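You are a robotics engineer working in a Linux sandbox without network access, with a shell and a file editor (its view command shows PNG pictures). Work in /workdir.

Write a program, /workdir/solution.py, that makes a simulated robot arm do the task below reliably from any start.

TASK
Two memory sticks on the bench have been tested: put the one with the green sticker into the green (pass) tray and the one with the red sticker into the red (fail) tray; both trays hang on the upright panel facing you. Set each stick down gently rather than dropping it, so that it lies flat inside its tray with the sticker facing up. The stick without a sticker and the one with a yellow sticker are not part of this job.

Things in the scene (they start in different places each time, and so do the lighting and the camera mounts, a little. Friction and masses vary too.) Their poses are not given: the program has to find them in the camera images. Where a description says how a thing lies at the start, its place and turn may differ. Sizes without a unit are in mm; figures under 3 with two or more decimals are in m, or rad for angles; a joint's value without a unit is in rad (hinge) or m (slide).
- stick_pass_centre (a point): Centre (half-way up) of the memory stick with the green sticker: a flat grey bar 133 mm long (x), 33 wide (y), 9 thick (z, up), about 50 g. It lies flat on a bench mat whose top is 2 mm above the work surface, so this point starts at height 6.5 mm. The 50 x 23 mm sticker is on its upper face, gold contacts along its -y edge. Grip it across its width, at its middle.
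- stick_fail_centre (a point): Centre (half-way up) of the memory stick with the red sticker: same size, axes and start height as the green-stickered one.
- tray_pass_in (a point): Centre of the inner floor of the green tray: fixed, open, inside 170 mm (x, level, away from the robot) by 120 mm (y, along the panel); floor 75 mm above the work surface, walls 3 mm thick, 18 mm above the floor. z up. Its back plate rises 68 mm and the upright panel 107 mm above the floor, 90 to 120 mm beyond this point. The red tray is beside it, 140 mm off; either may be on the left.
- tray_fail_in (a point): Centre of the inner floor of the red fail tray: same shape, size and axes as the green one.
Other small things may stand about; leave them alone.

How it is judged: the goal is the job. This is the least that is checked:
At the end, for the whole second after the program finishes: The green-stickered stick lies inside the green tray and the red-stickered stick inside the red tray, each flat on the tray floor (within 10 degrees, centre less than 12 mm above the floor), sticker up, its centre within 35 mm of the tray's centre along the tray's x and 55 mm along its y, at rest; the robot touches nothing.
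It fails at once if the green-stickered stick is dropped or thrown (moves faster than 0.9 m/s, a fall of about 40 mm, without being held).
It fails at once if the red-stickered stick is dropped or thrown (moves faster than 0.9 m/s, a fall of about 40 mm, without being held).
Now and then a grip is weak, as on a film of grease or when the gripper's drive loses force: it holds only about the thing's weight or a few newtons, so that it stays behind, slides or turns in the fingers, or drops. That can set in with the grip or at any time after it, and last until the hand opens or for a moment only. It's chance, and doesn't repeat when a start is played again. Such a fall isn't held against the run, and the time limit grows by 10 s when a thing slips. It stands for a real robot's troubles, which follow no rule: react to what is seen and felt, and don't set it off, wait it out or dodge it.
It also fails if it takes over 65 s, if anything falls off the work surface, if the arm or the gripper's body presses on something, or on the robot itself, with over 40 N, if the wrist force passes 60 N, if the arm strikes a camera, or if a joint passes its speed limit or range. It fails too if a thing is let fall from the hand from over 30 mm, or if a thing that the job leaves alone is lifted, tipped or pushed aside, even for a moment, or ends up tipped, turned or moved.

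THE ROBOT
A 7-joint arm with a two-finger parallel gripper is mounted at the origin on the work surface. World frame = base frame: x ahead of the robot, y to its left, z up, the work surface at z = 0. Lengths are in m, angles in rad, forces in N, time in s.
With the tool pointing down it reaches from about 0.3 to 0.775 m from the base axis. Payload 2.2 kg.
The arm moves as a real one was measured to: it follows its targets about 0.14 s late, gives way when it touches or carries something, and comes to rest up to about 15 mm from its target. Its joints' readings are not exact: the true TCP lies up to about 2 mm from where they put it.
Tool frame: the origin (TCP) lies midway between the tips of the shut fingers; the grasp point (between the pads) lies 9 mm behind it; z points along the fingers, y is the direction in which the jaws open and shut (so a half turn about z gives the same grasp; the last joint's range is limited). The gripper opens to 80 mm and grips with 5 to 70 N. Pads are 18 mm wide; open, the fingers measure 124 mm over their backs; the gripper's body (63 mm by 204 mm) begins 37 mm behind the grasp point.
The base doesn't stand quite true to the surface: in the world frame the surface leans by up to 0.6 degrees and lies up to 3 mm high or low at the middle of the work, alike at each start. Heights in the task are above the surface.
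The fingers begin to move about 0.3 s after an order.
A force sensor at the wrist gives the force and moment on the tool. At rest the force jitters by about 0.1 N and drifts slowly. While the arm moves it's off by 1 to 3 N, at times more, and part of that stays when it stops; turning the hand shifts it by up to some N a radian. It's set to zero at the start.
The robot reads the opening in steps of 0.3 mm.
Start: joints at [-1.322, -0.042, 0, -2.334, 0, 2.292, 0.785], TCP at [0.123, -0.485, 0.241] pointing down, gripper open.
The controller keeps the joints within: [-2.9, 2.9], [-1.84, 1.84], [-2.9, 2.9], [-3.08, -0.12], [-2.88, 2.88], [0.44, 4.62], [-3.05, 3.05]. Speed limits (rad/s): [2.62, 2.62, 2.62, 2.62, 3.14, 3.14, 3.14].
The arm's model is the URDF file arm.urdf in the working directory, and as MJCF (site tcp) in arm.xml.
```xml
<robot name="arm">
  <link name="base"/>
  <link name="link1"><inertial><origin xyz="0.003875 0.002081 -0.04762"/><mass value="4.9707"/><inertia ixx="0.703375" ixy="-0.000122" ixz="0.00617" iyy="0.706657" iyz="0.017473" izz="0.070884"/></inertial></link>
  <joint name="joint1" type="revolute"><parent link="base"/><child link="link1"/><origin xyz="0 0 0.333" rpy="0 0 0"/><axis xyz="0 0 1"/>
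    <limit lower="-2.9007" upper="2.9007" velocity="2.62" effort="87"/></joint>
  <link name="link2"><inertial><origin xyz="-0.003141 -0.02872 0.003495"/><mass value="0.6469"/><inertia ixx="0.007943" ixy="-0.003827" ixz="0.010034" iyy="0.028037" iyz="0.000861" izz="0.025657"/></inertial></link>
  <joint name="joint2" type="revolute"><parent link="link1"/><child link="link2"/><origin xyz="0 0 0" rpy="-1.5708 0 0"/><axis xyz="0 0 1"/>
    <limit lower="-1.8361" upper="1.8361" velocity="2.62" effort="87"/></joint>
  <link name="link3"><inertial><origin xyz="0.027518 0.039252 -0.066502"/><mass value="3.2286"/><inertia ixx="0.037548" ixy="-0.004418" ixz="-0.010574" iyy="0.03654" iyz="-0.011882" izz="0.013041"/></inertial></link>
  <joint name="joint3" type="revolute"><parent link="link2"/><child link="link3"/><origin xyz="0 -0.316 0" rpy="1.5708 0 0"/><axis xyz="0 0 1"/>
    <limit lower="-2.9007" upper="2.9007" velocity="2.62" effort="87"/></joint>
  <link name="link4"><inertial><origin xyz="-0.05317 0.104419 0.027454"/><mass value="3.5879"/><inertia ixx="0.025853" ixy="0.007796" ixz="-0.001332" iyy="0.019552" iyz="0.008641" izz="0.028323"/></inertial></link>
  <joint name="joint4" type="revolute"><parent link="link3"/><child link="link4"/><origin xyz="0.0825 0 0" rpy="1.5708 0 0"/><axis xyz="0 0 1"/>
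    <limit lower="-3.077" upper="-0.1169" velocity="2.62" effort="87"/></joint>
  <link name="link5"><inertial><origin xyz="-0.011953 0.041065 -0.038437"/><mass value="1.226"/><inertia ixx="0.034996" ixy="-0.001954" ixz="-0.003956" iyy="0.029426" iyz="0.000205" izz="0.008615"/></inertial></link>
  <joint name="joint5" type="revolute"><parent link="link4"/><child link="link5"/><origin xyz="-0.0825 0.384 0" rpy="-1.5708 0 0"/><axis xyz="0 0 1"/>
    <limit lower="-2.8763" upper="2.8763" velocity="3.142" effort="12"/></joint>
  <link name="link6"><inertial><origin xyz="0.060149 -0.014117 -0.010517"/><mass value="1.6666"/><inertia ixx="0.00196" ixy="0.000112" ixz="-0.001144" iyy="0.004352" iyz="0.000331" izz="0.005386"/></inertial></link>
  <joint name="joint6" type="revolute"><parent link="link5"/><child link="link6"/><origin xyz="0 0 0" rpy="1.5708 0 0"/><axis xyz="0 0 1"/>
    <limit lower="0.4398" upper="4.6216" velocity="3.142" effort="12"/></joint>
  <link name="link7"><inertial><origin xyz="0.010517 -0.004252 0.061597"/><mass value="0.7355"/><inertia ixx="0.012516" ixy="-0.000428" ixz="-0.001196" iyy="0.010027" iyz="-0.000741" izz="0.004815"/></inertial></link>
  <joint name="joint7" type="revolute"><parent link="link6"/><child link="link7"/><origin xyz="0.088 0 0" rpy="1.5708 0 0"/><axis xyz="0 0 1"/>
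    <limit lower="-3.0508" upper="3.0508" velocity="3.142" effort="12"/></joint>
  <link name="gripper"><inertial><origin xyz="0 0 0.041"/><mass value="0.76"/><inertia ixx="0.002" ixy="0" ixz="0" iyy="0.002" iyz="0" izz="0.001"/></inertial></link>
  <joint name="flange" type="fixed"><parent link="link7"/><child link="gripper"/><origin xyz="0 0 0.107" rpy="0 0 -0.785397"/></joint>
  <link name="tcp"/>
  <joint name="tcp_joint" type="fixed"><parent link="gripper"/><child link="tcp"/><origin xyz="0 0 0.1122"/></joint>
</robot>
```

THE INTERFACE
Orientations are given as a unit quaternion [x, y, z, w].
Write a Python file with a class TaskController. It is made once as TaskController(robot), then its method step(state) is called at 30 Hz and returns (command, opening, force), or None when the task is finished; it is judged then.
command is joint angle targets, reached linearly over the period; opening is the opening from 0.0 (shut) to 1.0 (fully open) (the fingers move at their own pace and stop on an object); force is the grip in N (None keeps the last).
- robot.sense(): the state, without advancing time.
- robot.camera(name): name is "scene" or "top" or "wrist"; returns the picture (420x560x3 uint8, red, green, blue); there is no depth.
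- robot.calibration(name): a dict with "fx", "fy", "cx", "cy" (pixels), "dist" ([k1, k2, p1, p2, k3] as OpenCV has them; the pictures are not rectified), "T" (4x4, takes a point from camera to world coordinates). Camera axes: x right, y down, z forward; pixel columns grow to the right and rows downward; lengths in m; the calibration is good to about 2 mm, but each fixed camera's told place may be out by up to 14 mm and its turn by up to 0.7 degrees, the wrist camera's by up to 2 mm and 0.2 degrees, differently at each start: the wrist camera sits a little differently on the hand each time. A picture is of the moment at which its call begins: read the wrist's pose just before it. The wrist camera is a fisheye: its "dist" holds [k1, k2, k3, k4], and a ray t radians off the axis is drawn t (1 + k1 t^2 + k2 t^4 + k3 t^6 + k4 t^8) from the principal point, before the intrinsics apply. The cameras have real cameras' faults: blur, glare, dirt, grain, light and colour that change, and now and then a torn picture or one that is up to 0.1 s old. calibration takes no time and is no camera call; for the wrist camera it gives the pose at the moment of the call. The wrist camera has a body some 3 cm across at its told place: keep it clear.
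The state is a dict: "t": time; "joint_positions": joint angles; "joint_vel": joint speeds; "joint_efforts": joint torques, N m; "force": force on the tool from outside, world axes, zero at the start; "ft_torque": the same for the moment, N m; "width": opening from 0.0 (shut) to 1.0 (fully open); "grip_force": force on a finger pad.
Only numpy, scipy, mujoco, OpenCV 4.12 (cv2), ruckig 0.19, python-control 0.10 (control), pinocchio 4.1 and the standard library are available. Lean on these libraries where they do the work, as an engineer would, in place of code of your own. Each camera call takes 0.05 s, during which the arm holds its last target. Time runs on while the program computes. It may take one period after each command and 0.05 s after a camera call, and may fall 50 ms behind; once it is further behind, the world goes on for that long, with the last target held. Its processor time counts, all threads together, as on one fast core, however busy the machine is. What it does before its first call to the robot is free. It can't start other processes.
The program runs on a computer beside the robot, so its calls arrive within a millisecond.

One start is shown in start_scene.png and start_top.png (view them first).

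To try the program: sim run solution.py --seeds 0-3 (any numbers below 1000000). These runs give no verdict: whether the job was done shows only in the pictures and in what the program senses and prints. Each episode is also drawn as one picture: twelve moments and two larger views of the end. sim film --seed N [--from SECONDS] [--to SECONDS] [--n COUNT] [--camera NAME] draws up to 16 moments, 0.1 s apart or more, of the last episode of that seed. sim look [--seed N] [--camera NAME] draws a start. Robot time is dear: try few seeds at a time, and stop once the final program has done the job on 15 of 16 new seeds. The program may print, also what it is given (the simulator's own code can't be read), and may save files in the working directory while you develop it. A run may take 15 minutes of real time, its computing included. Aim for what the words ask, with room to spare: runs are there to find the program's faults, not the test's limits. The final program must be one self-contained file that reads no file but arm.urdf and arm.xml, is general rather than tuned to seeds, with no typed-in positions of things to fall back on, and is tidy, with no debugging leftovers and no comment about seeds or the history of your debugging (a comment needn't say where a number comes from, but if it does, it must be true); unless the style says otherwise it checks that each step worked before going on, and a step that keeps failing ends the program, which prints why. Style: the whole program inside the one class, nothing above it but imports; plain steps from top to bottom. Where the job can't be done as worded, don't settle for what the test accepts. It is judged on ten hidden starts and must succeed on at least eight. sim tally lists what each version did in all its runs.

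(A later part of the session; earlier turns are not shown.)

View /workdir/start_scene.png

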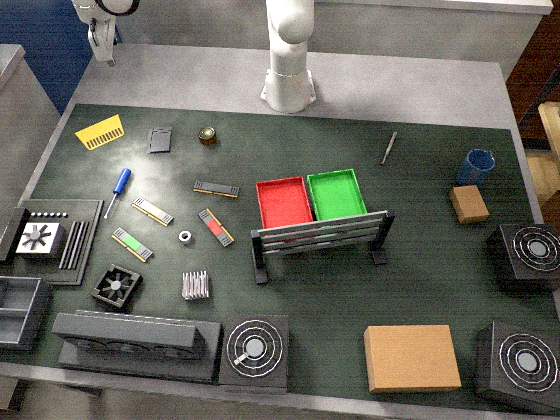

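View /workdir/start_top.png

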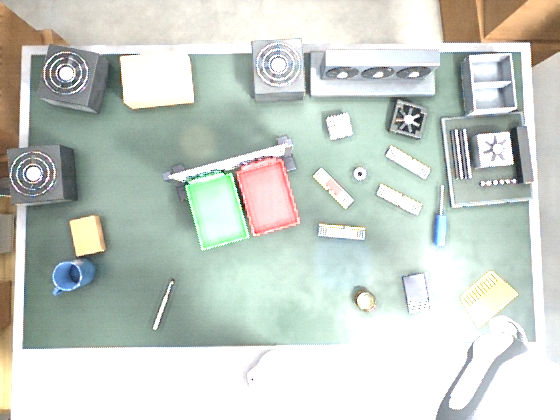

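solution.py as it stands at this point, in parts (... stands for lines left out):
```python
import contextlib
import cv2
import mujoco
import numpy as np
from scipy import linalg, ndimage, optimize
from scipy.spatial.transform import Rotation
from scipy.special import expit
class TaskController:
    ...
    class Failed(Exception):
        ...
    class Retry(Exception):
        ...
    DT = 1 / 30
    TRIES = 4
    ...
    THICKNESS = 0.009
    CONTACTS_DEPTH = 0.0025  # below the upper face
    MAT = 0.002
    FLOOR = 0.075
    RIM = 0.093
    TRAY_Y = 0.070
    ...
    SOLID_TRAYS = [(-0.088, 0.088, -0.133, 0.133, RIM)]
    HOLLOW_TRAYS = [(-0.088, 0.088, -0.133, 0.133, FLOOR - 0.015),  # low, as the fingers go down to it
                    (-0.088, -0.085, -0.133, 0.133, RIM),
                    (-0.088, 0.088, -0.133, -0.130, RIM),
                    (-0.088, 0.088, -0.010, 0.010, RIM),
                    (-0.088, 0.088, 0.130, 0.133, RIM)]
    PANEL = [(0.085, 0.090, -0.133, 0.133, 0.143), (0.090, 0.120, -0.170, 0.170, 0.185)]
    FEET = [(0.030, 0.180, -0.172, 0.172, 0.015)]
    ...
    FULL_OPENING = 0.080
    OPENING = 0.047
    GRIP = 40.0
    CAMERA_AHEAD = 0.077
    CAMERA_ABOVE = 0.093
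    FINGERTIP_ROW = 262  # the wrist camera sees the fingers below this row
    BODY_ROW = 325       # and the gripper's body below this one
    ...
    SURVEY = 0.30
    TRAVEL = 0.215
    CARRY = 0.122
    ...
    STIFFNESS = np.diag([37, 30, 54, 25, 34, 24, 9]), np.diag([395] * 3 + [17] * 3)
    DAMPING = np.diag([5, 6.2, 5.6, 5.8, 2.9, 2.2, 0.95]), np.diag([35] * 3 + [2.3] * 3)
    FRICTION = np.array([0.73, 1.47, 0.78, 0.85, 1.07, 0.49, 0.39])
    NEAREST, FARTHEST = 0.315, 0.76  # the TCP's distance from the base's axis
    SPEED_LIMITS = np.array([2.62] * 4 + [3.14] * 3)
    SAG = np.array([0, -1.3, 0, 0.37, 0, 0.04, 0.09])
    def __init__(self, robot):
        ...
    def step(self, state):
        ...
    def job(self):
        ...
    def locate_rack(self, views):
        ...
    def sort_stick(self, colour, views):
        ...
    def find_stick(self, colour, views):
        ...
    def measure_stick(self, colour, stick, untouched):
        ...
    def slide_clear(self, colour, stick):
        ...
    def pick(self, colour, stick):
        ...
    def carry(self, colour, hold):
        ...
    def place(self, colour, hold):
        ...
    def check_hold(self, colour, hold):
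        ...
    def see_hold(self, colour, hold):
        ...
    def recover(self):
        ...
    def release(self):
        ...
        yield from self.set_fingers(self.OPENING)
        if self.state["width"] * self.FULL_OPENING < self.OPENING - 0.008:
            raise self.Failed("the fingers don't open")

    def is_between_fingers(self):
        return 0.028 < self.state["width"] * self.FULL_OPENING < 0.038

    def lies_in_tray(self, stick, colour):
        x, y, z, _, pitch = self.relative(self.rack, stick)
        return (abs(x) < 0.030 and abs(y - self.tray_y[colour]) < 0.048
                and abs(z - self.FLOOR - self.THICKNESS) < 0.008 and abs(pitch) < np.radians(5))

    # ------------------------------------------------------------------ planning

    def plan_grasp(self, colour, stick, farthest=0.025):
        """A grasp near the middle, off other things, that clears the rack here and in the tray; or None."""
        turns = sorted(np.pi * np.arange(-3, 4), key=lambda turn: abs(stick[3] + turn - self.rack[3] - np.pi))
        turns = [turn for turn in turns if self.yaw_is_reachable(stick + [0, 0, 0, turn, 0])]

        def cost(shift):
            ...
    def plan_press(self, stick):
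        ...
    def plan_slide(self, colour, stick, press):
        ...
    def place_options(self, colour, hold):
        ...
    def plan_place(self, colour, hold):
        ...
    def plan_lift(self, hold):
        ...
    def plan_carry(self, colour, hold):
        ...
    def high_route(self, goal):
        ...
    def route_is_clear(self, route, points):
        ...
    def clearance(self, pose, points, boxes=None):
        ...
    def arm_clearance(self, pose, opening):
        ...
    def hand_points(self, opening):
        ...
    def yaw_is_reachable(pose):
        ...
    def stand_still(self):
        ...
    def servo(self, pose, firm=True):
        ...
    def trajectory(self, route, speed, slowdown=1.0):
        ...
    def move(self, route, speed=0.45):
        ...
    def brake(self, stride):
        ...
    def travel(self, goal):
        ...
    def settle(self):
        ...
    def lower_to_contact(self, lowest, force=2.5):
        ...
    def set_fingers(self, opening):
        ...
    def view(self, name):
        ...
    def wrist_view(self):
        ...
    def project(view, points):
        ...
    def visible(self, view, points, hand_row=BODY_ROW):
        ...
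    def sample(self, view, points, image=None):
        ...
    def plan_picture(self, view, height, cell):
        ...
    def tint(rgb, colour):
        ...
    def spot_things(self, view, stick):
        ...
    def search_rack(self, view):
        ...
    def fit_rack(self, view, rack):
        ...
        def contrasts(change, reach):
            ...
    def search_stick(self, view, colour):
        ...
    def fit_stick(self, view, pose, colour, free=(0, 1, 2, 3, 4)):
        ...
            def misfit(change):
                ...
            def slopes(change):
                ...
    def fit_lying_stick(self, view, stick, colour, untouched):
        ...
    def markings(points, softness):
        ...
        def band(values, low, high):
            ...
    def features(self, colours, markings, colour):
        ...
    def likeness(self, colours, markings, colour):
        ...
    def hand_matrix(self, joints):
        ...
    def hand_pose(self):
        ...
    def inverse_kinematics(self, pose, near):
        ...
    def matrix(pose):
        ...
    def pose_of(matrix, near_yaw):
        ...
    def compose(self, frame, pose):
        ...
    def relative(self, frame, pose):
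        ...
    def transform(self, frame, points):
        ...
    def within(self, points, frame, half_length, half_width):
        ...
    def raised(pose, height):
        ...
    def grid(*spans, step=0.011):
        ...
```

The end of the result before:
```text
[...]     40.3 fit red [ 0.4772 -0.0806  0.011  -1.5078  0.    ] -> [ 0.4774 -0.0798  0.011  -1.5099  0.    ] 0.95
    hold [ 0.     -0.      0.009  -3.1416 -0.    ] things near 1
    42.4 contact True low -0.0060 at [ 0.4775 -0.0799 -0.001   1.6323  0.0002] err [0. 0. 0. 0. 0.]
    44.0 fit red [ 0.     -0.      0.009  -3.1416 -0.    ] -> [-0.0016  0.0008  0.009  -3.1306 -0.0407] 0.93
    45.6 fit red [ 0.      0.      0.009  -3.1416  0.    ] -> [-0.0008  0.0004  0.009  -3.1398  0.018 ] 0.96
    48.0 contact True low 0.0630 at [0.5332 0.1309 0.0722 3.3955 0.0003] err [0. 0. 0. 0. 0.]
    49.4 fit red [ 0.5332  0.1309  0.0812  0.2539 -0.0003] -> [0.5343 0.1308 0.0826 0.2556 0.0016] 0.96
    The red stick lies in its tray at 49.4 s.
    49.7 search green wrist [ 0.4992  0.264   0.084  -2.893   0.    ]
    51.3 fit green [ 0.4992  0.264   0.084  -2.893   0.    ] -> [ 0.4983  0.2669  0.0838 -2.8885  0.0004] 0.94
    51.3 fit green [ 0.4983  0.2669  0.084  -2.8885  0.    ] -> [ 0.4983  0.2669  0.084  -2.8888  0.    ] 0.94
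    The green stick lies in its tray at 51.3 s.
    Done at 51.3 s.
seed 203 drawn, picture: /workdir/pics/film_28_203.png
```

```bash
cd /workdir; t(){ cat solution.py wrap.txt > dev.py; sed "s/COND/$2/" drop.txt >> dev.py; sim run dev.py --seeds $1; }
( t 200 "abs(y-s.tray_y['green'])<.01 and x>-.145"; t 201 "abs(y-s.tray_y['green'])<.01 and x>-.155";  t 204 "abs(y-s.tray_y['green'])<.01 and x>-.09" ) > out.txt; grep -vE "fingers [0-9]|^1 run|printed| red " out.txt
```

```text
seed 200: ran (30.7 s, 1.0 s of it while the program computed)
  peaks (forces smoothed over 0.04 s; joint_speed as a share of its limit): {'wrist_N': 8.64, 'joint_speed': 0.7}
    3.6 rack [0.569  0.237  0.     0.2793 0.    ] (array([0.5772, 0.2396, 0.    , 0.2288, 0.    ]), np.float64(0.8666666666666667)) {'green': 0.07, 'red': -0.07}
    3.6 search green wrist [ 0.5694 -0.3678  0.011   1.4764  0.    ]
    6.5 fit green [ 0.5694 -0.3678  0.011   1.4764  0.    ] -> [ 0.5692 -0.3721  0.011   1.4794  0.    ] 0.87
    hold [ 0.    -0.     0.009  0.     0.   ] things near 0
    8.7 contact True low -0.0060 at [ 0.5691 -0.3722 -0.0021  1.4782  0.0003] err [0. 0. 0. 0. 0.]
    10.3 fit green [ 0.    -0.     0.009  0.     0.   ] -> [ 0.0011  0.001   0.009  -0.0014 -0.1059] 0.91
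    12.4 fit green [0.    0.    0.009 0.    0.   ] -> [-0.0001  0.0009  0.009   0.0004 -0.0208] 0.84
    The green stick, at 13.7 s: it slipped out of the fingers.
    15.5 search green wrist None
    15.5 search green scene [ 0.55    0.3043  0.084  -2.8904  0.    ]
    16.8 fit green [ 0.55    0.3043  0.084  -2.8904  0.    ] -> [ 0.5476  0.3059  0.0861 -2.8888 -0.0184] 0.87
    16.8 fit green [ 0.5476  0.3059  0.084  -2.8888  0.    ] -> [ 0.548   0.3061  0.084  -2.8897  0.    ] 0.88
    The green stick lies in its tray at 16.8 s.
    hold [ 0.    -0.     0.009  0.     0.   ] things near 2
    21.9 contact True low -0.0060 at [ 0.6554 -0.2036 -0.0022  1.4237  0.    ] err [0. 0. 0. 0. 0.]
    27.8 contact True low 0.0630 at [0.593  0.1716 0.072  3.37   0.0005] err [0. 0. 0. 0. 0.]
    Done at 29.2 s.
seed 200 drawn, picture: /workdir/pics/film_29_200.png
seed 201: ran (40.03 s, 0.78 s of it while the program computed)
  peaks (forces smoothed over 0.04 s; joint_speed as a share of its limit): {'wrist_N': 10.73, 'joint_speed': 0.7}
    3.5 rack [0.488  0.165  0.     0.2793 0.    ] (array([0.4834, 0.1693, 0.    , 0.3076, 0.    ]), np.float64(1.0)) {'green': -0.07, 'red': 0.07}
    3.5 search green wrist [ 0.5483 -0.0975  0.011   2.3031  0.    ]
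    6.8 fit green [ 0.5483 -0.0975  0.011   2.3031  0.    ] -> [ 0.5477 -0.0983  0.011   2.3041  0.    ] 0.92
    hold [ 0.    -0.     0.009  0.     0.   ] things near 0
    8.8 contact True low -0.0060 at [ 0.5476 -0.0982 -0.0016  2.3034  0.0003] err [0. 0. 0. 0. 0.]
    10.4 fit green [ 0.    -0.     0.009  0.     0.   ] -> [ 0.0004  0.0012  0.009  -0.0049 -0.0366] 0.95
    11.9 fit green [0.    0.    0.009 0.    0.   ] -> [-0.0005  0.0007  0.009  -0.0049 -0.066 ] 0.96
    The green stick, at 13.1 s: it slipped out of the fingers.
    14.9 search green wrist [ 0.4882  0.0959  0.084  -2.8351  0.    ]
    15.8 fit green [ 0.4882  0.0959  0.084  -2.8351  0.    ] -> [ 0.4869  0.0958  0.0942 -2.8353 -0.1397] 0.91
    hold [ 0.     -0.      0.009  -6.2832  0.    ] things near 0
    18.2 contact False low 0.0823 at [ 0.4856  0.0956  0.0823  3.448  -0.14  ] err [0. 0. 0. 0. 0.]
    19.4 fit green [ 0.     -0.      0.012  -6.2832  0.    ] -> [ 0.001   0.001   0.012  -6.2883 -0.008 ] 0.94
    20.6 fit green [ 0.     -0.      0.012  -6.2832  0.    ] -> [ 0.0009  0.0008  0.012  -6.283  -0.0029] 0.93
    22.9 contact True low 0.0600 at [0.505  0.1027 0.073  3.4522 0.0018] err [0. 0. 0. 0. 0.]
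    24.2 fit green [ 0.505   0.1027  0.085  -2.831   0.0018] -> [ 0.5051  0.1029  0.0846 -2.8339 -0.0144] 0.93
    The green stick lies in its tray at 24.2 s.
    hold [ 0.     -0.      0.009  -3.1416 -0.    ] things near 0
    31.1 contact True low -0.0060 at [ 0.425  -0.3756 -0.0014  1.0191 -0.0001] err [0. 0. 0. 0. 0.]
    37.1 contact True low 0.0630 at [0.4624 0.2361 0.0729 3.4481 0.0013] err [0. 0. 0. 0. 0.]
    Done at 38.6 s.
seed 201 drawn, picture: /workdir/pics/film_30_201.png
seed 204: ran (29.76 s, 0.64 s of it while the program computed)
  peaks (forces smoothed over 0.04 s; joint_speed as a share of its limit): {'wrist_N': 15.92, 'joint_speed': 0.61}
    3.5 rack [0.497  0.165  0.     0.2793 0.    ] (array([0.4961, 0.1708, 0.    , 0.2548, 0.    ]), np.float64(1.0)) {'green': 0.07, 'red': -0.07}
    3.5 search green wrist [ 0.5976 -0.1551  0.011  -2.7846  0.    ]
    5.6 fit green [ 0.5976 -0.1551  0.011  -2.7846  0.    ] -> [ 0.5998 -0.1567  0.011  -2.7872  0.    ] 0.92
    hold [ 0.      0.      0.009  -3.1416 -0.    ] things near 0
    7.7 contact True low -0.0060 at [ 0.5998 -0.1566 -0.0019  0.3547 -0.0002] err [0. 0. 0. 0. 0.]
    9.3 fit green [ 0.      0.      0.009  -3.1416 -0.    ] -> [-0.0013  0.0016  0.009  -3.1322 -0.0129] 0.90
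    11.7 fit green [ 0.      0.      0.009  -3.1416  0.    ] -> [-0.0016  0.0022  0.009  -3.1282 -0.0738] 0.86
    The green stick, at 13.1 s: it slipped out of the fingers.
    15.0 search green wrist [0.4863 0.2376 0.084  0.2581 0.    ]
    15.8 fit green [0.4863 0.2376 0.084  0.2581 0.    ] -> [ 0.4868  0.2376  0.0819  0.2585 -0.045 ] 0.94
    15.8 fit green [0.4868 0.2376 0.084  0.2585 0.    ] -> [0.4866 0.2375 0.084  0.2563 0.    ] 0.95
    The green stick lies in its tray at 15.8 s.
    hold [ 0.    -0.     0.009  0.     0.   ] things near 0
    21.0 contact True low -0.0060 at [ 0.4822 -0.2873 -0.0015  1.178  -0.0001] err [0. 0. 0. 0. 0.]
    26.9 contact True low 0.0630 at [0.514  0.1027 0.0723 3.397  0.0015] err [0. 0. 0. 0. 0.]
    Done at 28.3 s.
seed 204 drawn, picture: /workdir/pics/film_31_204.png
```

```bash
cd /workdir; cat > e13.py <<'E'
exec(open('ed.py').read())
block('    def lies_in_tray','    # ------------------------------------------------------------------ planning','''    def lies_in_tray(self, stick, colour):
        """Whether the stick is level, on the floor and all within the walls, as far as can be measured."""
        tray = self.compose(self.rack, np.array([0, self.tray_y[colour], self.FLOOR, 0, 0]))
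        return (self.within(self.transform(stick, self.stick_points), tray, 0.088, 0.063).all()
                and abs(stick[2] - self.FLOOR - self.THICKNESS) < 0.008 and abs(stick[4]) < np.radians(5))

''')
save()
E
python3 e13.py; awk 'length>120{print FILENAME": "FNR": "length}' solution.py; python3 -m pyflakes solution.py 2>&1 | head; cat solution.py | sed -n 1,470p
```

```bash
cd /workdir; sed -n '470,$p' solution.py
```

```text
solution.py: 360: 121
solution.py: 497: 121
solution.py: 764: 127
solution.py: 775: 122
import contextlib

import cv2
import mujoco
import numpy as np
from scipy import linalg, ndimage, optimize
from scipy.spatial.transform import Rotation
from scipy.special import expit


class TaskController:
    """Puts the green- and the red-stickered memory stick into the tray of their colour.

    A pose is (x, y, z, yaw, pitch) of a frame whose z points up when the pitch is zero.
    The hand's frame is at the TCP with x towards the wrist camera and y along the jaws' travel,
    a stick's is in the middle of its upper face, and the rack's (both trays and the panel) is
    on the work surface midway between the trays with x towards the panel.
    The steps are generators: each yield is one command to the robot.
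    """

    class Failed(Exception):
        """The job can't go on."""

    class Retry(Exception):
        """This try at a stick didn't work."""

    DT = 1 / 30
    TRIES = 4

    # Things
    THICKNESS = 0.009
    CONTACTS_DEPTH = 0.0025  # below the upper face
    MAT = 0.002
    FLOOR = 0.075
    RIM = 0.093
    TRAY_Y = 0.070

    # The rack as boxes standing on the bench: x from, x to, y from, y to, top
    SOLID_TRAYS = [(-0.088, 0.088, -0.133, 0.133, RIM)]
    HOLLOW_TRAYS = [(-0.088, 0.088, -0.133, 0.133, FLOOR - 0.015),  # low, as the fingers go down to it
                    (-0.088, -0.085, -0.133, 0.133, RIM),
                    (-0.088, 0.088, -0.133, -0.130, RIM),
                    (-0.088, 0.088, -0.010, 0.010, RIM),
                    (-0.088, 0.088, 0.130, 0.133, RIM)]
    PANEL = [(0.085, 0.090, -0.133, 0.133, 0.143), (0.090, 0.120, -0.170, 0.170, 0.185)]
    FEET = [(0.030, 0.180, -0.172, 0.172, 0.015)]

    # Hand
    FULL_OPENING = 0.080
    OPENING = 0.047
    GRIP = 40.0
    CAMERA_AHEAD = 0.077
    CAMERA_ABOVE = 0.093
    FINGERTIP_ROW = 262  # the wrist camera sees the fingers below this row
    BODY_ROW = 325       # and the gripper's body below this one

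    # Heights of the TCP
    SURVEY = 0.30
    TRAVEL = 0.215
    CARRY = 0.122

    # The arm as springs and dampers at the joints and the flange, fitted to its logged torques
    STIFFNESS = np.diag([37, 30, 54, 25, 34, 24, 9]), np.diag([395] * 3 + [17] * 3)
    DAMPING = np.diag([5, 6.2, 5.6, 5.8, 2.9, 2.2, 0.95]), np.diag([35] * 3 + [2.3] * 3)
    FRICTION = np.array([0.73, 1.47, 0.78, 0.85, 1.07, 0.49, 0.39])
    NEAREST, FARTHEST = 0.315, 0.76  # the TCP's distance from the base's axis
    SPEED_LIMITS = np.array([2.62] * 4 + [3.14] * 3)
    SAG = np.array([0, -1.3, 0, 0.37, 0, 0.04, 0.09])

    def __init__(self, robot):
        cv2.setNumThreads(1)
        self.robot = robot
        self.model = mujoco.MjModel.from_xml_path("arm.xml")
        self.data = mujoco.MjData(self.model)
        body = self.grid((-0.032, 0.032), (-0.102, 0.102), (0.046, 0.112))
        wrist = self.grid((-0.048, 0.048), (-0.048, 0.048), (0.112, 0.200), step=0.015)
        camera = self.grid((0.060, 0.094), (-0.030, 0.004), (0.076, 0.110))
        self.body_points = np.vstack([body, wrist, camera])
        self.forearm_points = self.grid((-0.150, -0.030), (-0.060, 0.135), (0.163, 0.200), step=0.015)
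        self.finger_points = self.grid((-0.010, 0.010), (-1, 1), (0, 0.046), step=(0.01, 0.2, 0.012))
        self.stick_points = self.grid((-0.067, 0.067), (-0.017, 0.017), (-self.THICKNESS, 0))
        self.face_points = self.grid((-0.0645, 0.0645), (-0.0225, 0.0165), (0, 0), step=0.0015)
        self.face_points[self.face_points[:, 1] < -0.0095, 2] = -self.CONTACTS_DEPTH
        self.opening = self.OPENING
        self.holding = False
        self.trim = self.SAG.copy()
        self.steps = self.job()

    def step(self, state):
        self.state = state
        try:
            return next(self.steps, None)
        except (self.Failed, self.Retry) as reason:
            print(f"Stopped at {state['t']:.1f} s: {reason}")
            return None

    # ------------------------------------------------------------------ the job

    def job(self):
        self.stand_still()
        views = [self.view("scene"), self.view("top")]
        yield from self.move([np.array([0.42, -0.10, self.SURVEY, 0.0, 0.0])])
        views.insert(0, (yield from self.wrist_view()))
        yield from self.locate_rack(views)
        yield from self.sort_stick("green", views)
        tries = yield from self.sort_stick("red", views)
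        if tries > 1:  # the red stick may have fallen on the green one
            yield from self.sort_stick("green", [])
        print(f"Done at {self.state['t']:.1f} s.")

    def locate_rack(self, views):
        """Find the trays in any view, then measure them with the wrist camera from above."""
        matches = []
        for view in views:
            matches.append(self.search_rack(view))
            if matches[-1][0] > 0.6:
                break
        _, rack, self.tray_y = max(matches, key=lambda match: match[0])
        for x, y in ((-0.03, 0.0), (-0.09, 0.06), (0.02, -0.06)):
            above = self.transform(rack, [x - self.CAMERA_AHEAD, y, self.TRAVEL + 0.04])
            yield from self.move([np.r_[above, rack[3], 0.0]])
            view = yield from self.wrist_view()
            views.insert(1, view)
            self.rack, share = self.fit_rack(view, rack)
            if share > 0.75:
                return
        raise self.Failed("the trays' edges can't be made out")

    def sort_stick(self, colour, views):
        """Get one stick into its tray; return how many tries that took."""
        for tries in range(1, self.TRIES + 1):
            try:
                if tries > 1:
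                    views = []
                    yield from self.recover()
                stick = yield from self.find_stick(colour, views)
                stick = yield from self.measure_stick(colour, stick, untouched=bool(views))
                if not self.lies_in_tray(stick, colour):
                    if self.plan_grasp(colour, stick) is None:
                        stick = yield from self.slide_clear(colour, stick)
                    hold = yield from self.pick(colour, stick)
                    hold = yield from self.carry(colour, hold)
                    yield from self.place(colour, hold)
                print(f"The {colour} stick lies in its tray at {self.state['t']:.1f} s.")
                return tries
            except self.Retry as reason:
                print(f"The {colour} stick, at {self.state['t']:.1f} s: {reason}.")
        with contextlib.suppress(self.Retry):
            yield from self.recover()
        raise self.Failed(f"{self.TRIES} tries at the {colour} stick didn't work")

    def find_stick(self, colour, views):
        """Search the given views, then new ones from here and from around the bench."""
        for view in views:
            stick = self.search_stick(view, colour)
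            if stick is not None:
                return stick
        for bearing in (None, 0.0, -0.6, 0.6):
            if bearing is not None:
                place = [0.45 * np.cos(bearing), 0.45 * np.sin(bearing), self.SURVEY]
                yield from self.travel(np.r_[place, bearing + np.pi, 0.0])
            yield from self.settle()
            for name in ("wrist", "scene", "top"):
                stick = self.search_stick(self.view(name), colour)
                if stick is not None:
                    return stick
        raise self.Failed(f"the {colour} sticker is nowhere to be seen: hidden or facing down")

    def measure_stick(self, colour, stick, untouched):
        """Measure the stick and its neighbours from close by, from another side if need be."""
        self.things = np.empty((0, 3))
        above = self.plan_grasp(colour, stick)
        if above is None or self.lies_in_tray(stick, colour):
            bearing = np.arctan2(stick[1], stick[0])
            above = np.r_[stick[:2], self.TRAVEL - 0.11, bearing + np.pi, 0.0]
        looks = []
        for ahead, aside, up in ((0, 0, 0.11), (-0.06, -0.07, 0.15), (0.03, 0.07, 0.15)):
            yield from self.travel(self.raised(np.r_[self.transform(above, [ahead, aside, 0]), above[3:]], up))
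            view = yield from self.wrist_view()
            seen, score = self.fit_lying_stick(view, stick, colour, untouched)
            looks.append((score, seen, view))
            if score > 0.8:
                break
        score, seen, view = max(looks, key=lambda look: look[0])
        if score < 0.6:
            raise self.Retry("it can't be made out from close by")
        self.things = self.spot_things(view, seen)
        return seen

    def slide_clear(self, colour, stick):
        """Draw the stick away from the trays under the shut fingertips, and measure it again."""
        if stick[2] > self.MAT + 3 * self.THICKNESS or abs(stick[4]) > np.radians(10):
            raise self.Retry("it lies against the trays where the fingers can't get round it")
        press = self.plan_press(stick)
        slide = self.plan_slide(colour, stick, press)
        self.opening = 0.0
        yield from self.travel(self.raised(press, 0.11))
        yield from self.move([self.raised(press, 0.012)], speed=0.25)
        yield from self.settle()
        if not (yield from self.lower_to_contact(press[2] - 0.008)):
            raise self.Retry("it wasn't felt under the fingertips")
        start = self.raised(self.pose, -0.001)
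        yield from self.move([start, start + slide], speed=0.08)
        yield from self.move([self.raised(self.pose, 0.11)], speed=0.3)
        self.opening = self.OPENING
        stick = yield from self.find_stick(colour, [])
        return (yield from self.measure_stick(colour, stick, untouched=False))

    def pick(self, colour, stick):
        """Grip the stick with the fingertips down on what it lies on, lift it, return the hold.

        The hold is the stick's pose in the hand's frame.
        """
        grasp = self.plan_grasp(colour, stick)
        if grasp is None:
            raise self.Retry("it is still too near the trays to grip")
        if np.abs(grasp - self.pose)[3:].max() > 0.3 or np.abs(grasp - self.pose)[:2].max() > 0.03:
            yield from self.travel(self.raised(grasp, 0.11))
        yield from self.move([self.raised(grasp, 0.06), self.raised(grasp, 0.014)], speed=0.25)
        yield from self.settle()
        touched = yield from self.lower_to_contact(grasp[2] - (0.003 if stick[4] else 0.008))
        if self.pose[2] > grasp[2] + 0.005:
            raise self.Retry("the fingers came down on something")
        hold = self.relative(grasp, stick)
        if not touched:
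            hold[2] += grasp[2] - self.pose[2]

        yield from self.set_fingers(0.0)
        if not self.is_between_fingers() or self.state["grip_force"] < self.GRIP / 2:
            raise self.Retry("the grip didn't take")
        self.holding = True
        self.lift_route = self.plan_lift(hold)
        yield from self.move(self.lift_route[1:], speed=0.3)
        hold = yield from self.check_hold(colour, hold)
        if self.state["grip_force"] < self.GRIP / 4:
            raise self.Retry("the grip has lost its force")
        return hold

    def carry(self, colour, hold):
        """Bring the stick, level and in line, to the front of its tray."""
        yield from self.move(self.plan_carry(colour, hold))
        return (yield from self.check_hold(colour, hold))

    def place(self, colour, hold):
        """Set the stick down on the tray's floor, let go, and see that it lies there."""
        target = self.plan_place(colour, hold)
        above = self.raised(target, self.CARRY - self.FLOOR)
        yield from self.move([above], speed=0.3)
        yield from self.move([self.raised(target, 0.010)], speed=0.2)
        yield from self.settle()
        touched = yield from self.lower_to_contact(target[2] - 0.012)
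        if self.pose[2] > target[2] + 0.003:  # one end touched first: press it level
            touched = yield from self.lower_to_contact(target[2] - 0.012, force=6.0)
        if not touched or self.pose[2] > target[2] + 0.009:
            raise self.Retry("the tray's floor wasn't felt where it should be")
        expected = self.compose(self.pose, hold)
        yield from self.release()

        for up in (0.08, 0.14):
            yield from self.move([self.raised(target, up)], speed=0.3)
            view = yield from self.wrist_view()
            stick, score = self.fit_stick(view, expected, colour)
            if score > 0.6 and self.lies_in_tray(stick, colour):
                return
        raise self.Retry("it isn't seen lying flat in its tray")

    def check_hold(self, colour, hold):
        """Look at the stick in the hand, and return the hold, corrected if it has slid a little."""
        here = self.pose
        seen = yield from self.see_hold(colour, hold)
        if seen is None:  # look again with the hand turned, in case of glare
            points = self.hand_points(self.OPENING)
            turns = [here + [0, 0, 0, turn, 0] for turn in (0.5, -0.5)]
            turned = next((pose for pose in turns
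                           if self.yaw_is_reachable(pose) and self.route_is_clear([pose], points)), here)
            yield from self.move([turned])
            seen = yield from self.see_hold(colour, hold)
            yield from self.move([here])
        if seen is None:
            raise self.Retry("it has moved in the fingers")
        return seen

    def see_hold(self, colour, hold):
        view = yield from self.wrist_view()
        view["T"] = np.linalg.inv(view["hand"]) @ view["T"]
        seen, score = self.fit_stick(view, hold, colour, free=(0, 1, 3, 4))
        slid, _, _, _, turned = seen - hold
        if score < 0.5 or abs(slid) > 0.015 or abs(turned) > 0.22:
            return None
        return hold + [slid * (abs(slid) > 0.004 and score > 0.8), 0, 0, 0, 0]

    def recover(self):
        """Return a stick still held to the free place it came from, open, and rise for a new look."""
        if self.holding:
            start, *way_up, top = self.lift_route
            yield from self.travel(top)
            yield from self.move(way_up[::-1], speed=0.15)
            yield from self.lower_to_contact(start[2], force=8.0)
        yield from self.release()
        yield from self.move([self.raised(self.pose, max(0.0, self.TRAVEL - self.pose[2]))])

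    def release(self):
        self.holding = False
        yield from self.set_fingers(self.OPENING)
        if self.state["width"] * self.FULL_OPENING < self.OPENING - 0.008:
            raise self.Failed("the fingers don't open")

    def is_between_fingers(self):
        return 0.028 < self.state["width"] * self.FULL_OPENING < 0.038

    def lies_in_tray(self, stick, colour):
        """Whether the stick is level, on the floor and all within the walls, as far as can be measured."""
        tray = self.compose(self.rack, np.array([0, self.tray_y[colour], self.FLOOR, 0, 0]))
        return (self.within(self.transform(stick, self.stick_points), tray, 0.088, 0.063).all()
                and abs(stick[2] - self.FLOOR - self.THICKNESS) < 0.008 and abs(stick[4]) < np.radians(5))

    # ------------------------------------------------------------------ planning

    def plan_grasp(self, colour, stick, farthest=0.025):
        """A grasp near the middle, off other things, that clears the rack here and in the tray; or None."""
        turns = sorted(np.pi * np.arange(-3, 4), key=lambda turn: abs(stick[3] + turn - self.rack[3] - np.pi))
        turns = [turn for turn in turns if self.yaw_is_reachable(stick + [0, 0, 0, turn, 0])]

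        def cost(shift):
            beside = self.compose(stick, np.array([shift, 0, 0, 0, 0]))
            return abs(shift) + 0.001 * self.within(self.things, beside, 0.014, 0.042).sum()

        for shift in sorted(np.arange(-farthest, farthest + 0.001, 0.005), key=cost):
            for turn in turns:
                grasp = self.compose(stick, np.array([shift, 0, -self.THICKNESS, turn, 0]))
                if (self.arm_clearance(grasp, self.OPENING) > 0.007
                        and self.place_options(colour, self.relative(grasp, stick))):
                    return grasp
        return None

    def plan_press(self, stick):
        """The most central and upright pose with the shut fingertips on the stick's upper face."""
        options = [(abs(shift) / 0.01 + abs(lean) / 0.1 + abs(yaw - self.pose[3]) / 1.2, shift, yaw, lean)
                   for shift in 0.01 * np.arange(-5, 6)
                   for yaw in self.rack[3] + np.radians(np.arange(-180, 271, 15))
                   for lean in np.radians([0, -15, 15, -25, 25, -35])]
        for _, shift, yaw, lean in sorted(options):
            press = np.r_[self.transform(stick, [shift, 0, 0.009 * abs(np.sin(lean))]), yaw, lean]
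            if self.yaw_is_reachable(press) and self.arm_clearance(press, 0.0) > 0.008:
                return press
        raise self.Failed("a stick lies where the hand would hit the trays")

    def plan_slide(self, colour, stick, press):
        """The shortest slide over bare mat to a place where the stick can be gripped, best at its middle."""
        for farthest, longest in ((0.0, 0.10), (0.02, 0.16)):
            for length in np.arange(0.02, longest + 0.001, 0.01):
                for heading in np.radians(np.arange(0, 360, 15)):
                    way = np.array([np.cos(heading), np.sin(heading), 0, 0, 0])
                    steps = np.linspace(0, length, 7)[1:, None] * way
                    end = stick + steps[-1]
                    swept = [self.within(self.things, stick + step, 0.076, 0.026) for step in steps]
                    swept.append(self.within(self.things, end, 0.020, 0.045))
                    if (np.any(swept, axis=0).sum() < 4
                            and self.NEAREST + 0.02 < np.linalg.norm(end[:2]) < self.FARTHEST - 0.03
                            and all(self.clearance(stick + step, self.stick_points, self.FEET) > 0.003 for step in steps)
                            and all(self.arm_clearance(press + step, 0.0) > 0.006 for step in steps[::-1])
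                            and self.plan_grasp(colour, end - 0.01 * way, farthest) is not None):
                        return steps[-1]
        raise self.Retry("there is no room to slide it clear of the trays")

    def place_options(self, colour, hold):
        """Hand poses that lay the held stick level in its tray, camera off the panel first."""
        options = []
        for turn in (np.pi, 0.0):
            for x in (0.0, -0.005):
                stick = np.array([x, self.tray_y[colour], self.FLOOR + self.THICKNESS,
                                  turn + np.pi * np.round(hold[3] / np.pi), 0.0])
                stick = self.compose(self.rack, stick)
                hand = np.array([0, 0, 0, stick[3] - hold[3], -hold[4] * np.cos(hold[3])])
                hand[:3] = stick[:3] - self.transform(hand, hold[:3])
                if self.yaw_is_reachable(hand) and self.arm_clearance(hand, self.OPENING) > 0.007:
                    options.append(hand)
        return options

    def plan_place(self, colour, hold):
        options = self.place_options(colour, hold)
        if not options:
            raise self.Failed(f"the hand can't lay the {colour} stick in its tray")
        return options[0]

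    def plan_lift(self, hold):
        """From here straight up, or first out from under the trays' edge."""
        away = self.pose[:2] - self.rack[:2]
        away = np.r_[away / np.linalg.norm(away), 0, 0, 0]
        stick = self.transform(hold, self.stick_points)
        clear = self.raised(self.pose, 0.025)
        for out in np.arange(0, 0.1, 0.01):
            low = clear + out * away
            if self.pose[2] > self.FLOOR / 2 or self.clearance(low, stick) > 0.010:
                break
        return [self.pose, clear, low, self.raised(low, max(0.015, self.CARRY - low[2]))]

    def plan_carry(self, colour, hold):
        """A low way round to the front of the tray if that is clear, else a high one."""
        end = self.raised(self.plan_place(colour, hold), self.CARRY - self.FLOOR)
        start, stop = self.relative(self.rack, self.pose), self.relative(self.rack, end)
        front = np.r_[stop[0] - min(0.165, np.linalg.norm(end[:2]) - self.NEAREST), stop[1:]]
        corner = np.r_[front[0], np.clip(start[1], -0.19, 0.19), stop[2], (start + stop)[3:] / 2]
        retreat = np.r_[min(start[0], -0.05), start[1:]]
        points = np.vstack([self.hand_points(self.OPENING), self.transform(hold, self.stick_points)])
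        for via in ([corner, front], [retreat, corner, front]):
            route = [self.compose(self.rack, pose) for pose in via]
            if self.route_is_clear(route, points):
                return route
        return self.high_route(route[-1])

    def high_route(self, goal):
        height = max(self.TRAVEL, self.pose[2], goal[2])
        return [np.r_[self.pose[:2], height, self.pose[3:]], np.r_[goal[:2], height, goal[3:]], goal]

    def route_is_clear(self, route, points):
        return all(self.clearance(pose, points) > 0.015 for pose in self.trajectory(route, 0.45)[::3])

    def clearance(self, pose, points, boxes=None):
        """Least distance between the rack and points carried along with the pose.

        The trays count as hollow only while the pose is over them.
        """
        local = self.relative(self.rack, pose)
        if boxes is None:
            over_trays = abs(local[0]) < 0.088 and abs(local[1]) < 0.133
            boxes = self.PANEL + (self.HOLLOW_TRAYS if over_trays else self.SOLID_TRAYS) + self.FEET
        x, y, z = self.transform(local, points).T[:, None, :]
        x0, x1, y0, y1, top = np.transpose(boxes)[:, :, None]
        gaps = np.maximum(x0 - x, x - x1), np.maximum(y0 - y, y - y1), z - top
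        return np.sqrt(sum(np.maximum(gap, 0) ** 2 for gap in gaps).min())

    def arm_clearance(self, pose, opening):
        """Least distance from the rack of the hand and of the forearm's end, which doesn't turn with it."""
        x, y, _ = self.transform(pose, [0, 0, 0.219])
        forearm = self.transform([0, 0, 0, np.arctan2(y, x) - pose[3], 0], self.forearm_points)
        return self.clearance(pose, np.vstack([self.hand_points(opening), forearm]))

    def hand_points(self, opening):
        fingers = self.finger_points.copy()
        fingers[:, 1] *= opening / 2 + 0.013 + 0.2 * fingers[:, 2]
        return np.vstack([self.body_points, fingers])

    @staticmethod
    def yaw_is_reachable(pose):
        return abs(np.pi / 4 + np.arctan2(pose[1], pose[0]) - pose[3]) < 2.9

    # ------------------------------------------------------------------ motion

    def stand_still(self):
        """Start the path anew from where the arm is."""
        self.pose = self.hand_pose()
        self.path = [self.inverse_kinematics(self.pose, self.state["joint_positions"])] * 4

    def servo(self, pose, firm=True):
        """One command along the path: the target is led by what inertia, damping and friction take.

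        Unless firm, errors are not fought, so that the hand rests lightly on what it touches.
        """
        stride, self.pose = pose - self.pose, pose.copy()
        self.path = self.path[1:] + [self.inverse_kinematics(pose, self.path[-1])]
        due, before, target, after = self.path
        if np.any(np.abs(after - target) > 0.9 * self.SPEED_LIMITS * self.DT):
            raise self.Failed("a place is out of the arm's reach")
        speed = (after - before) / (2 * self.DT)
        acceleration = (after - 2 * target + before) / self.DT ** 2
        error = firm * ((due + before) / 2 - self.state["joint_positions"])

        jacobian, inertia = np.zeros((6, 7)), np.zeros(7)
        mujoco.mj_forward(self.model, self.data)
```

```text
        mujoco.mj_forward(self.model, self.data)
        mujoco.mj_jacBody(self.model, self.data, jacobian[:3], jacobian[3:], self.model.body("gripper").id)
        mujoco.mj_mulM(self.model, self.data, inertia, acceleration)
        stiffness, damping = (joint + jacobian.T @ flange @ jacobian
                              for joint, flange in (self.STIFFNESS, self.DAMPING))
        self.lag = np.linalg.norm(jacobian[:3] @ error)
        self.trim = np.clip(self.trim + 3 * self.DT * stiffness @ np.clip(error, -0.004, 0.004),
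                            self.SAG - self.FRICTION, self.SAG + self.FRICTION)
        friction = 0.8 * self.FRICTION * np.tanh((speed + 6 * error) / 0.02)
        torque = inertia + damping @ speed + friction + self.trim
        command = target + error + np.linalg.solve(stiffness, torque)
        low, high = self.model.jnt_range.T
        yield np.clip(command, low + 0.03, high - 0.03), self.opening / self.FULL_OPENING, self.GRIP

        if self.holding and not self.is_between_fingers():
            self.holding = False
            yield from self.brake(stride)
            raise self.Retry("it slipped out of the fingers")

    def trajectory(self, route, speed, slowdown=1.0):
        """Poses, one a period, along smooth legs that overlap to round off the corners."""
        legs = np.diff([self.pose] + list(route), axis=0)
        legs = legs[np.abs(legs).max(axis=1) > 1e-4]
        if not len(legs):
            return [self.pose]
        length = np.linalg.norm(legs[:, :3], axis=1)
        angle = np.abs(legs[:, 3:]).max(axis=1)
        spans = slowdown * np.max([1.5 * length / speed, np.sqrt(4 * length), angle / 1.1, np.sqrt(0.8 * angle)], axis=0)
        starts = np.r_[0, np.cumsum(spans[:-1] - 0.5 * np.minimum(spans[:-1], spans[1:]))]
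        times = np.arange(self.DT, starts[-1] + spans[-1] + self.DT, self.DT)
        phase = np.clip((times[:, None] - starts) / spans, 0, 1)
        poses = self.pose + phase ** 3 * (10 - 15 * phase + 6 * phase ** 2) @ legs
        radius = np.linalg.norm(poses[:, :2], axis=1, keepdims=True)
        poses[:, :2] *= np.clip(radius, self.NEAREST, self.FARTHEST) / radius
        middle_yaw = np.pi / 4 + np.arctan2(poses[:, 1], poses[:, 0])
        poses[:, 3] = np.clip(poses[:, 3], middle_yaw - 2.96, middle_yaw + 2.96)
        return poses

    def move(self, route, speed=0.45):
        """Follow the route within the joints' speeds; back away if the hand is pushed or the arm held up."""
        joints = [self.path[-1]]
        for pose in self.trajectory(route, speed)[::2]:
            joints.append(self.inverse_kinematics(pose, joints[-1]))
        haste = np.abs(np.diff(joints, axis=0) / (2 * self.DT) / self.SPEED_LIMITS).max()
        poses, forces = self.trajectory(route, speed, slowdown=max(1.0, haste / 0.7)), []
        for index, pose in enumerate(poses):
            forces.append(self.state["force"])
            yield from self.servo(pose)
            if np.linalg.norm(self.state["force"] - np.median(forces[-20:], axis=0)) > 18 or self.lag > 0.016:
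                self.stand_still()
                for back in self.trajectory([poses[max(0, index - 12)]], speed=0.15):
                    yield from self.servo(back)
                raise self.Retry("the arm ran into something")

    def brake(self, stride):
        for share in np.linspace(0.85, 0, 7):
            yield from self.servo(self.pose + share * stride)

    def travel(self, goal):
        """Move to the goal over the top of the rack."""
        near = np.abs(goal - self.pose).max() < 0.15 and self.route_is_clear([goal], self.hand_points(self.OPENING))
        yield from self.move([goal] if near else self.high_route(goal))

    def settle(self):
        """Wait, for a second at most, until the hand is still and in line with its target."""
        for count in range(30):
            yield from self.servo(self.pose)
            error = np.linalg.norm((self.hand_pose() - self.pose)[:2])
            if count >= 4 and error < 0.002 and np.abs(self.state["joint_vel"]).max() < 0.03:
                return

    def lower_to_contact(self, lowest, force=2.5):
        """Go down slowly until something pushes back; tell whether it did."""
        readings = [self.state["force"][2]]
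        pushes = waited = 0
        while pushes < 2 and waited < 10:
            waited += self.pose[2] <= lowest
            pose = self.raised(self.pose, max(-0.018 * self.DT, lowest - self.pose[2]))
            yield from self.servo(pose, firm=pushes == 0)
            readings.append(self.state["force"][2])
            pushed = readings[-1] - np.median(readings) > force or self.pose[2] < self.hand_pose()[2] - 0.009
            pushes = pushes + 1 if pushed else 0
        self.stand_still()
        return pushes >= 2

    def set_fingers(self, opening):
        """Open or shut, and wait until the fingers have stopped."""
        self.opening = opening
        widths = []
        while len(widths) < 14 or (len(widths) < 60 and np.ptp(widths[-4:]) > 0.005):
            yield from self.servo(self.pose, firm=False)
            widths.append(self.state["width"])

    # ------------------------------------------------------------------ pictures

    def view(self, name):
        """A calibrated picture: the median of three, against grain and torn frames."""
        hand = self.hand_matrix(self.robot.sense()["joint_positions"])
        view = dict(self.robot.calibration(name), name=name, hand=hand)
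        a, b, c = (self.robot.camera(name) for _ in range(3))
        view["image"] = np.maximum(np.minimum(a, b), np.minimum(np.maximum(a, b), c)).astype(np.float32)
        return view

    def wrist_view(self):
        yield from self.settle()
        return self.view("wrist")

    @staticmethod
    def project(view, points):
        """Pixel columns and rows of points."""
        local = (points - view["T"][:3, 3]) @ view["T"][:3, :3]
        x, y, z = local[..., 0], local[..., 1], local[..., 2]
        if view["name"] == "wrist":
            radius = np.hypot(x, y) + 1e-9
            angle = np.arctan2(radius, z)
            scale = angle * np.polyval(np.r_[view["dist"][::-1], 1], angle ** 2) / radius
            u, v = x * scale, y * scale
        else:
            k1, k2, p1, p2, k3 = view["dist"]
            x, y = x / z, y / z
            r2 = x * x + y * y
            scale = np.polyval([k3, k2, k1, 1], r2)
            u = x * scale + 2 * p1 * x * y + p2 * (r2 + 2 * x * x)
            v = y * scale + 2 * p2 * x * y + p1 * (r2 + 2 * y * y)
        return u * view["fx"] + view["cx"], v * view["fy"] + view["cy"]

    def visible(self, view, points, hand_row=BODY_ROW):
        u, v = self.project(view, points)
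        rows, columns = view["image"].shape[:2]
        last_row = hand_row if view["name"] == "wrist" else rows - 2
        return (u > 1) & (u < columns - 2) & (v > 1) & (v < last_row)

    def sample(self, view, points, image=None):
        """Colours at a list of points."""
        image = view["image"] if image is None else image
        u, v = self.project(view, points)
        return np.stack([ndimage.map_coordinates(image[..., channel], [v, u], order=1, mode="nearest")
                         for channel in range(3)], axis=-1)

    def plan_picture(self, view, height, cell):
        """The view redrawn on a level plane across the arm's reach, and the plane's points."""
        x, y = np.meshgrid(np.arange(0.2, 0.85, cell), np.arange(-0.6, 0.6, cell), indexing="ij")
        points = np.dstack([x, y, np.full_like(x, height)])
        u, v = np.float32(self.project(view, points))
        return cv2.remap(view["image"], u, v, cv2.INTER_LINEAR, borderMode=cv2.BORDER_REPLICATE), points

    @staticmethod
    def tint(rgb, colour):
        """How far the colour's channel stands out; low for yellow, gold and orange."""
        r, g, b = np.moveaxis(rgb, -1, 0)
        return g - np.maximum(r, b) if colour == "green" else r - np.maximum(g, b) - np.maximum(g - b, 0)

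    def spot_things(self, view, stick):
        """Points on the bench where the picture shows something other than mat, rack or this stick."""
        picture, points = self.plan_picture(view, stick[2], 0.003)
        light = np.log(picture.mean(axis=2) + 15)
        detail = cv2.GaussianBlur(light, None, 0.7) - cv2.GaussianBlur(light, None, 3)
        things = points[(abs(detail) > 0.12) & self.visible(view, points, self.FINGERTIP_ROW)]
        return things[~self.within(things, stick, 0.082, 0.029) & ~self.within(things, self.rack, 0.095, 0.140)]

    def search_rack(self, view):
        """Best match for a green and a red tray side by side: score, pose, each tray's y."""
        cell = 0.009
        picture, points = self.plan_picture(view, self.RIM, cell)
        shares = {}
        for colour in ("green", "red"):
            tint = self.tint(picture, colour)
            shares[colour] = np.clip(tint / (0.5 * max(np.percentile(tint, 99), 20)), 0, 1)
        x, y = np.meshgrid(*[np.arange(-22, 23) * cell] * 2, indexing="ij")
        best = (-np.inf,)
        for yaw in np.radians(np.arange(-56, 57, 8)):
            along, across = x * np.cos(yaw) + y * np.sin(yaw), y * np.cos(yaw) - x * np.sin(yaw)
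            for side in (self.TRAY_Y, -self.TRAY_Y):
                tray_y = {"green": side, "red": -side}
                matches = []
                for colour, centre in tray_y.items():
                    inside = (abs(along) < 0.088) & (abs(across - centre) < 0.063)
                    around = (abs(along + 0.015) < 0.103) & (abs(across - centre) < 0.093) & ~inside
                    kernel = inside / inside.sum() - around / around.sum()
                    matches.append(cv2.filter2D(shares[colour], -1, np.float32(kernel)))
                match = np.minimum(*matches)
                at = np.unravel_index(match.argmax(), match.shape)
                if match[at] > best[0]:
                    best = match[at], np.r_[points[at][:2], 0, yaw, 0], tray_y
        return best

    def fit_rack(self, view, rack):
        """Fit the trays' front and outer edges: the pose and the share of edge confirmed."""
        eye = self.relative(rack, np.r_[view["T"][:3, 3], 0, 0])[:3]
        edges = []
        for colour, centre in self.tray_y.items():
            side = np.sign(centre)
            for start, end, outward in (([-0.088, centre - 0.055], [-0.088, centre + 0.055], [-1, 0]),
                                        ([-0.080, side * 0.133], [0.070, side * 0.133], [0, side])):
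                outer_face_seen = (eye[:2] - start) @ outward > 0
                height = self.FLOOR - 0.003 if outer_face_seen else self.RIM
                edges.append((colour, np.linspace(start + [height], end + [height], 30), np.r_[outward, 0]))

        def contrasts(change, reach):
            pose = rack + np.r_[change[:2], 0, change[2] * 8, 0]
            rows = []
            for colour, line, outward in edges:
                points = np.vstack([line - reach * outward, line + reach * outward])
                inner, outer = np.split(self.tint(self.sample(view, self.transform(pose, points)), colour), 2)
                rows.append(inner - outer)
            return np.array(rows), pose

        change = np.zeros(3)
        for reaches in ((0.004, 0.010, 0.018, 0.028), (0.002, 0.005), (0.001, 0.002)):
            change = optimize.minimize(
                lambda c: -sum(contrasts(c, reach)[0].sum() for reach in reaches), change,
                method="Nelder-Mead",
                options=dict(initial_simplex=change + reaches[1] * np.eye(4, 3), xatol=3e-4, fatol=np.inf)).x
        steps, pose = contrasts(change, 0.003)
        return pose, np.mean(steps > max(8, 0.25 * np.median(steps)))

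    def search_stick(self, view, colour):
        """Pose of the stick with this sticker, on the mat or in a tray, or None."""
        cell = 0.003
        face = self.face_points[::7]
        markings = self.markings(face, 0.0015)
        guesses = []
        for support in (self.MAT, self.FLOOR):
            picture, points = self.plan_picture(view, support + self.THICKNESS, cell)
            tint = cv2.GaussianBlur(np.maximum(self.tint(picture, colour), 0), None, 0.009 / cell)
            xx, yy, xy = (cv2.Sobel(tint, -1, *order) for order in ((2, 0), (0, 2), (1, 1)))
            blob = (xx * yy - xy * xy) * (xx + yy < 0) * self.visible(view, points)
            eye = view["T"][:3, 3]
            at_floor = eye + (points - eye) * (eye[2] - self.FLOOR) / (eye[2] - support)
            in_tray = self.within(at_floor, self.rack, 0.088, 0.133)
            peaks = (blob == ndimage.maximum_filter(blob, 11)) & (blob > 0) & (in_tray == (support == self.FLOOR))
            for centre in points[peaks][np.argsort(-blob[peaks])[:6]]:
                for yaw in np.radians(np.arange(-180, 180, 10)):
                    pose = np.r_[centre + 0.004 * np.array([np.sin(yaw), -np.cos(yaw), 0]), yaw, 0]
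                    colours = self.sample(view, self.transform(pose, face))
                    guesses.append((self.likeness(colours, markings, colour), pose))
        guesses.sort(key=lambda guess: -guess[0])
        fits = [self.fit_stick(view, pose, colour, free=(0, 1, 3)) for _, pose in guesses[:3]]
        stick, score = max(fits, key=lambda fit: fit[1], default=(None, 0))
        return stick if score > 0.62 else None

    def fit_stick(self, view, pose, colour, free=(0, 1, 2, 3, 4)):
        """Fit the stick's markings, coarse to fine, by varying the free parts of its pose.

        Returns the pose and its likeness.
        """
        pose = pose.copy()
        pixel = np.linalg.norm(pose[:3] - view["T"][:3, 3]) / view["fx"]
        for blur, stride, moving in ((0.004, 7, (0, 1, 3)), (0.0015, 4, free), (0.0, 2, free)):
            face = self.face_points[::stride]
            face = face[self.visible(view, self.transform(pose, face))]
            if len(face) * stride < 0.4 * len(self.face_points):
                return pose, 0.0
            image = cv2.GaussianBlur(view["image"], None, blur / pixel) if blur else view["image"]
            markings = self.markings(face, np.hypot(0.6 * blur, 0.4 * pixel))[:2 if blur else 3]
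            units = np.diag([0.001, 0.001, 0.001, 0.02, 0.02])[list(moving)]

            def misfit(change):
                colours = self.sample(view, self.transform(pose + change @ units, face), image)
                seen = self.features(colours, markings, colour)
                return np.concatenate([one - marking[2] for one, marking in zip(seen, markings)] + [change / 100])

            def slopes(change):
                return optimize.approx_fprime(change, misfit, 0.2)

            pose += optimize.least_squares(misfit, np.zeros(len(moving)), slopes, ftol=1e-3, max_nfev=12).x @ units
        return pose, self.likeness(self.sample(view, self.transform(pose, face)), markings, colour)

    def fit_lying_stick(self, view, stick, colour, untouched):
        """Fit the stick as flat on the mat or a tray's floor, unless it has been moved and clearly isn't."""
        top = self.MAT + self.THICKNESS
        if not untouched:
            stick, score = self.fit_stick(view, stick, colour)
            if stick[2] > (self.FLOOR + top) / 2:
                top = self.FLOOR + self.THICKNESS
            if abs(stick[2] - top) > 0.009 or abs(stick[4]) > np.radians(6):
                return stick, score * (abs(stick[4]) < np.radians(35))
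        return self.fit_stick(view, np.r_[stick[:2], top, stick[3], 0.0], colour, free=(0, 1, 3))

    @staticmethod
    def markings(points, softness):
        """For the sticker, the contacts and the grooves: where to look, trends to ignore, the pattern."""
        x, y = points[:, 0], points[:, 1]

        def band(values, low, high):
            return expit((values - low) / softness) - expit((values - high) / softness)

        sticker = band(x, -0.025, 0.025) * band(y, -0.008, 0.0155)
        contacts = band(y, -0.0165, -0.010) * (1 - band(x, -0.0075, -0.0035))
        grooves = sum(band(abs(x), at - 0.0013, at + 0.0013) for at in (0.044, 0.051, 0.058))
        ends = [(x < 0), (x > 0), x * (x < 0), x * (x > 0)]
        markings = []
        for where, trends, pattern in ((abs(y) < 0.0145, [np.ones_like(x)], sticker),
                                       (y < 0, [np.ones_like(x)], contacts),
                                       ((abs(x) > 0.037) & (abs(y - 0.004) < 0.012), ends, grooves * band(y, -0.006, 0.0138))):
            trends = linalg.orth(np.transpose(trends)[where])
            pattern = pattern[where] - trends @ (pattern[where] @ trends)
            markings.append((where, trends, pattern / (np.linalg.norm(pattern) + 1e-9)))
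        return markings

    def features(self, colours, markings, colour):
        """Tint, goldenness and darkness, each freed of shading and scaled like its marking's pattern."""
        light = colours.mean(axis=1) + 15
        gold = colours[:, :2].min(axis=1) - colours[:, 2]
        features = []
        for seen, (where, trends, _) in zip((self.tint(colours, colour) / light, gold / light, -np.log(light)), markings):
            seen = seen[where] - trends @ (seen[where] @ trends)
            features.append(seen / np.sqrt(seen @ seen + len(seen) * 0.01 ** 2 + 1e-9))
        return features

    def likeness(self, colours, markings, colour):
        """The lesser of the correlations of tint with the sticker and of gold with the contacts."""
        where, _, pattern = markings[0]
        sticker = colours[where][pattern >= pattern.max() / 2].mean(axis=0)
        if self.tint(sticker, colour) < 0.06 * sticker.mean():
            return 0.0
        tint, gold = self.features(colours, markings[:2], colour)
        return min(tint @ markings[0][2], gold @ markings[1][2])

    # ------------------------------------------------------------------ geometry

    def hand_matrix(self, joints):
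        self.data.qpos[:] = joints
        mujoco.mj_kinematics(self.model, self.data)
        matrix = np.eye(4)
        matrix[:3, :3] = self.data.site_xmat[0].reshape(3, 3) * [1, -1, -1]
        matrix[:3, 3] = self.data.site_xpos[0]
        return matrix

    def hand_pose(self):
        joints = self.state["joint_positions"]
        return self.pose_of(self.hand_matrix(joints), np.pi / 4 + joints[0] - joints[6])

    def inverse_kinematics(self, pose, near):
        """Joint angles near the given ones; pull and drag on joints 3 and 5 tame the singularities."""
        goal, joints, jacobian = self.matrix(pose), np.array(near), np.zeros((6, 7))
        weights = np.diag([5, 5, 5, 1, 1, 1])
        pull, drag = 0.03 * np.eye(7)[[2, 4]], 0.35 * np.eye(7)[[2, 4]]
        for _ in range(3):
            now = self.hand_matrix(joints)
            mujoco.mj_comPos(self.model, self.data)
            mujoco.mj_jacSite(self.model, self.data, jacobian[:3], jacobian[3:], 0)
            turn = Rotation.from_matrix(goal[:3, :3] @ now[:3, :3].T).as_rotvec()
            error = weights @ np.r_[goal[:3, 3] - now[:3, 3], turn]
            joints += np.linalg.lstsq(np.vstack([weights @ jacobian, pull, drag]),
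                                      np.r_[error, -pull @ joints, drag @ (near - joints)], rcond=None)[0]
        return joints

    @staticmethod
    def matrix(pose):
        x, y, z, yaw, pitch = pose
        cy, sy, cp, sp = np.cos(yaw), np.sin(yaw), np.cos(pitch), np.sin(pitch)
        return np.array([[cy * cp, -sy, cy * sp, x], [sy * cp, cy, sy * sp, y], [-sp, 0, cp, z], [0, 0, 0, 1]])

    @staticmethod
    def pose_of(matrix, near_yaw):
        yaw = np.arctan2(-matrix[0, 1], matrix[1, 1])
        yaw += 2 * np.pi * np.round((near_yaw - yaw) / (2 * np.pi))
        return np.r_[matrix[:3, 3], yaw, np.arctan2(-matrix[2, 0], matrix[2, 2])]

    def compose(self, frame, pose):
        return self.pose_of(self.matrix(frame) @ self.matrix(pose), frame[3] + pose[3])

    def relative(self, frame, pose):
        return self.pose_of(np.linalg.solve(self.matrix(frame), self.matrix(pose)), pose[3] - frame[3])

    def transform(self, frame, points):
        matrix = self.matrix(frame)
        return np.asarray(points) @ matrix[:3, :3].T + matrix[:3, 3]

    def within(self, points, frame, half_length, half_width):
        local = (points - frame[:3]) @ self.matrix(frame)[:3, :3]
        return (abs(local[..., 0]) < half_length) & (abs(local[..., 1]) < half_width)

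    @staticmethod
    def raised(pose, height):
        return pose + [0, 0, height, 0, 0]

    @staticmethod
    def grid(*spans, step=0.011):
        """Points on the surface of a box."""
        axes = [np.linspace(low, high, int(np.ceil((high - low) / gap - 1e-9)) + 1)
                for (low, high), gap in zip(spans, np.broadcast_to(step, 3))]
        points = np.stack(np.meshgrid(*axes, indexing="ij"), axis=-1).reshape(-1, 3)
        return points[np.isclose(points[:, :, None], spans).any(axis=(1, 2))]
```

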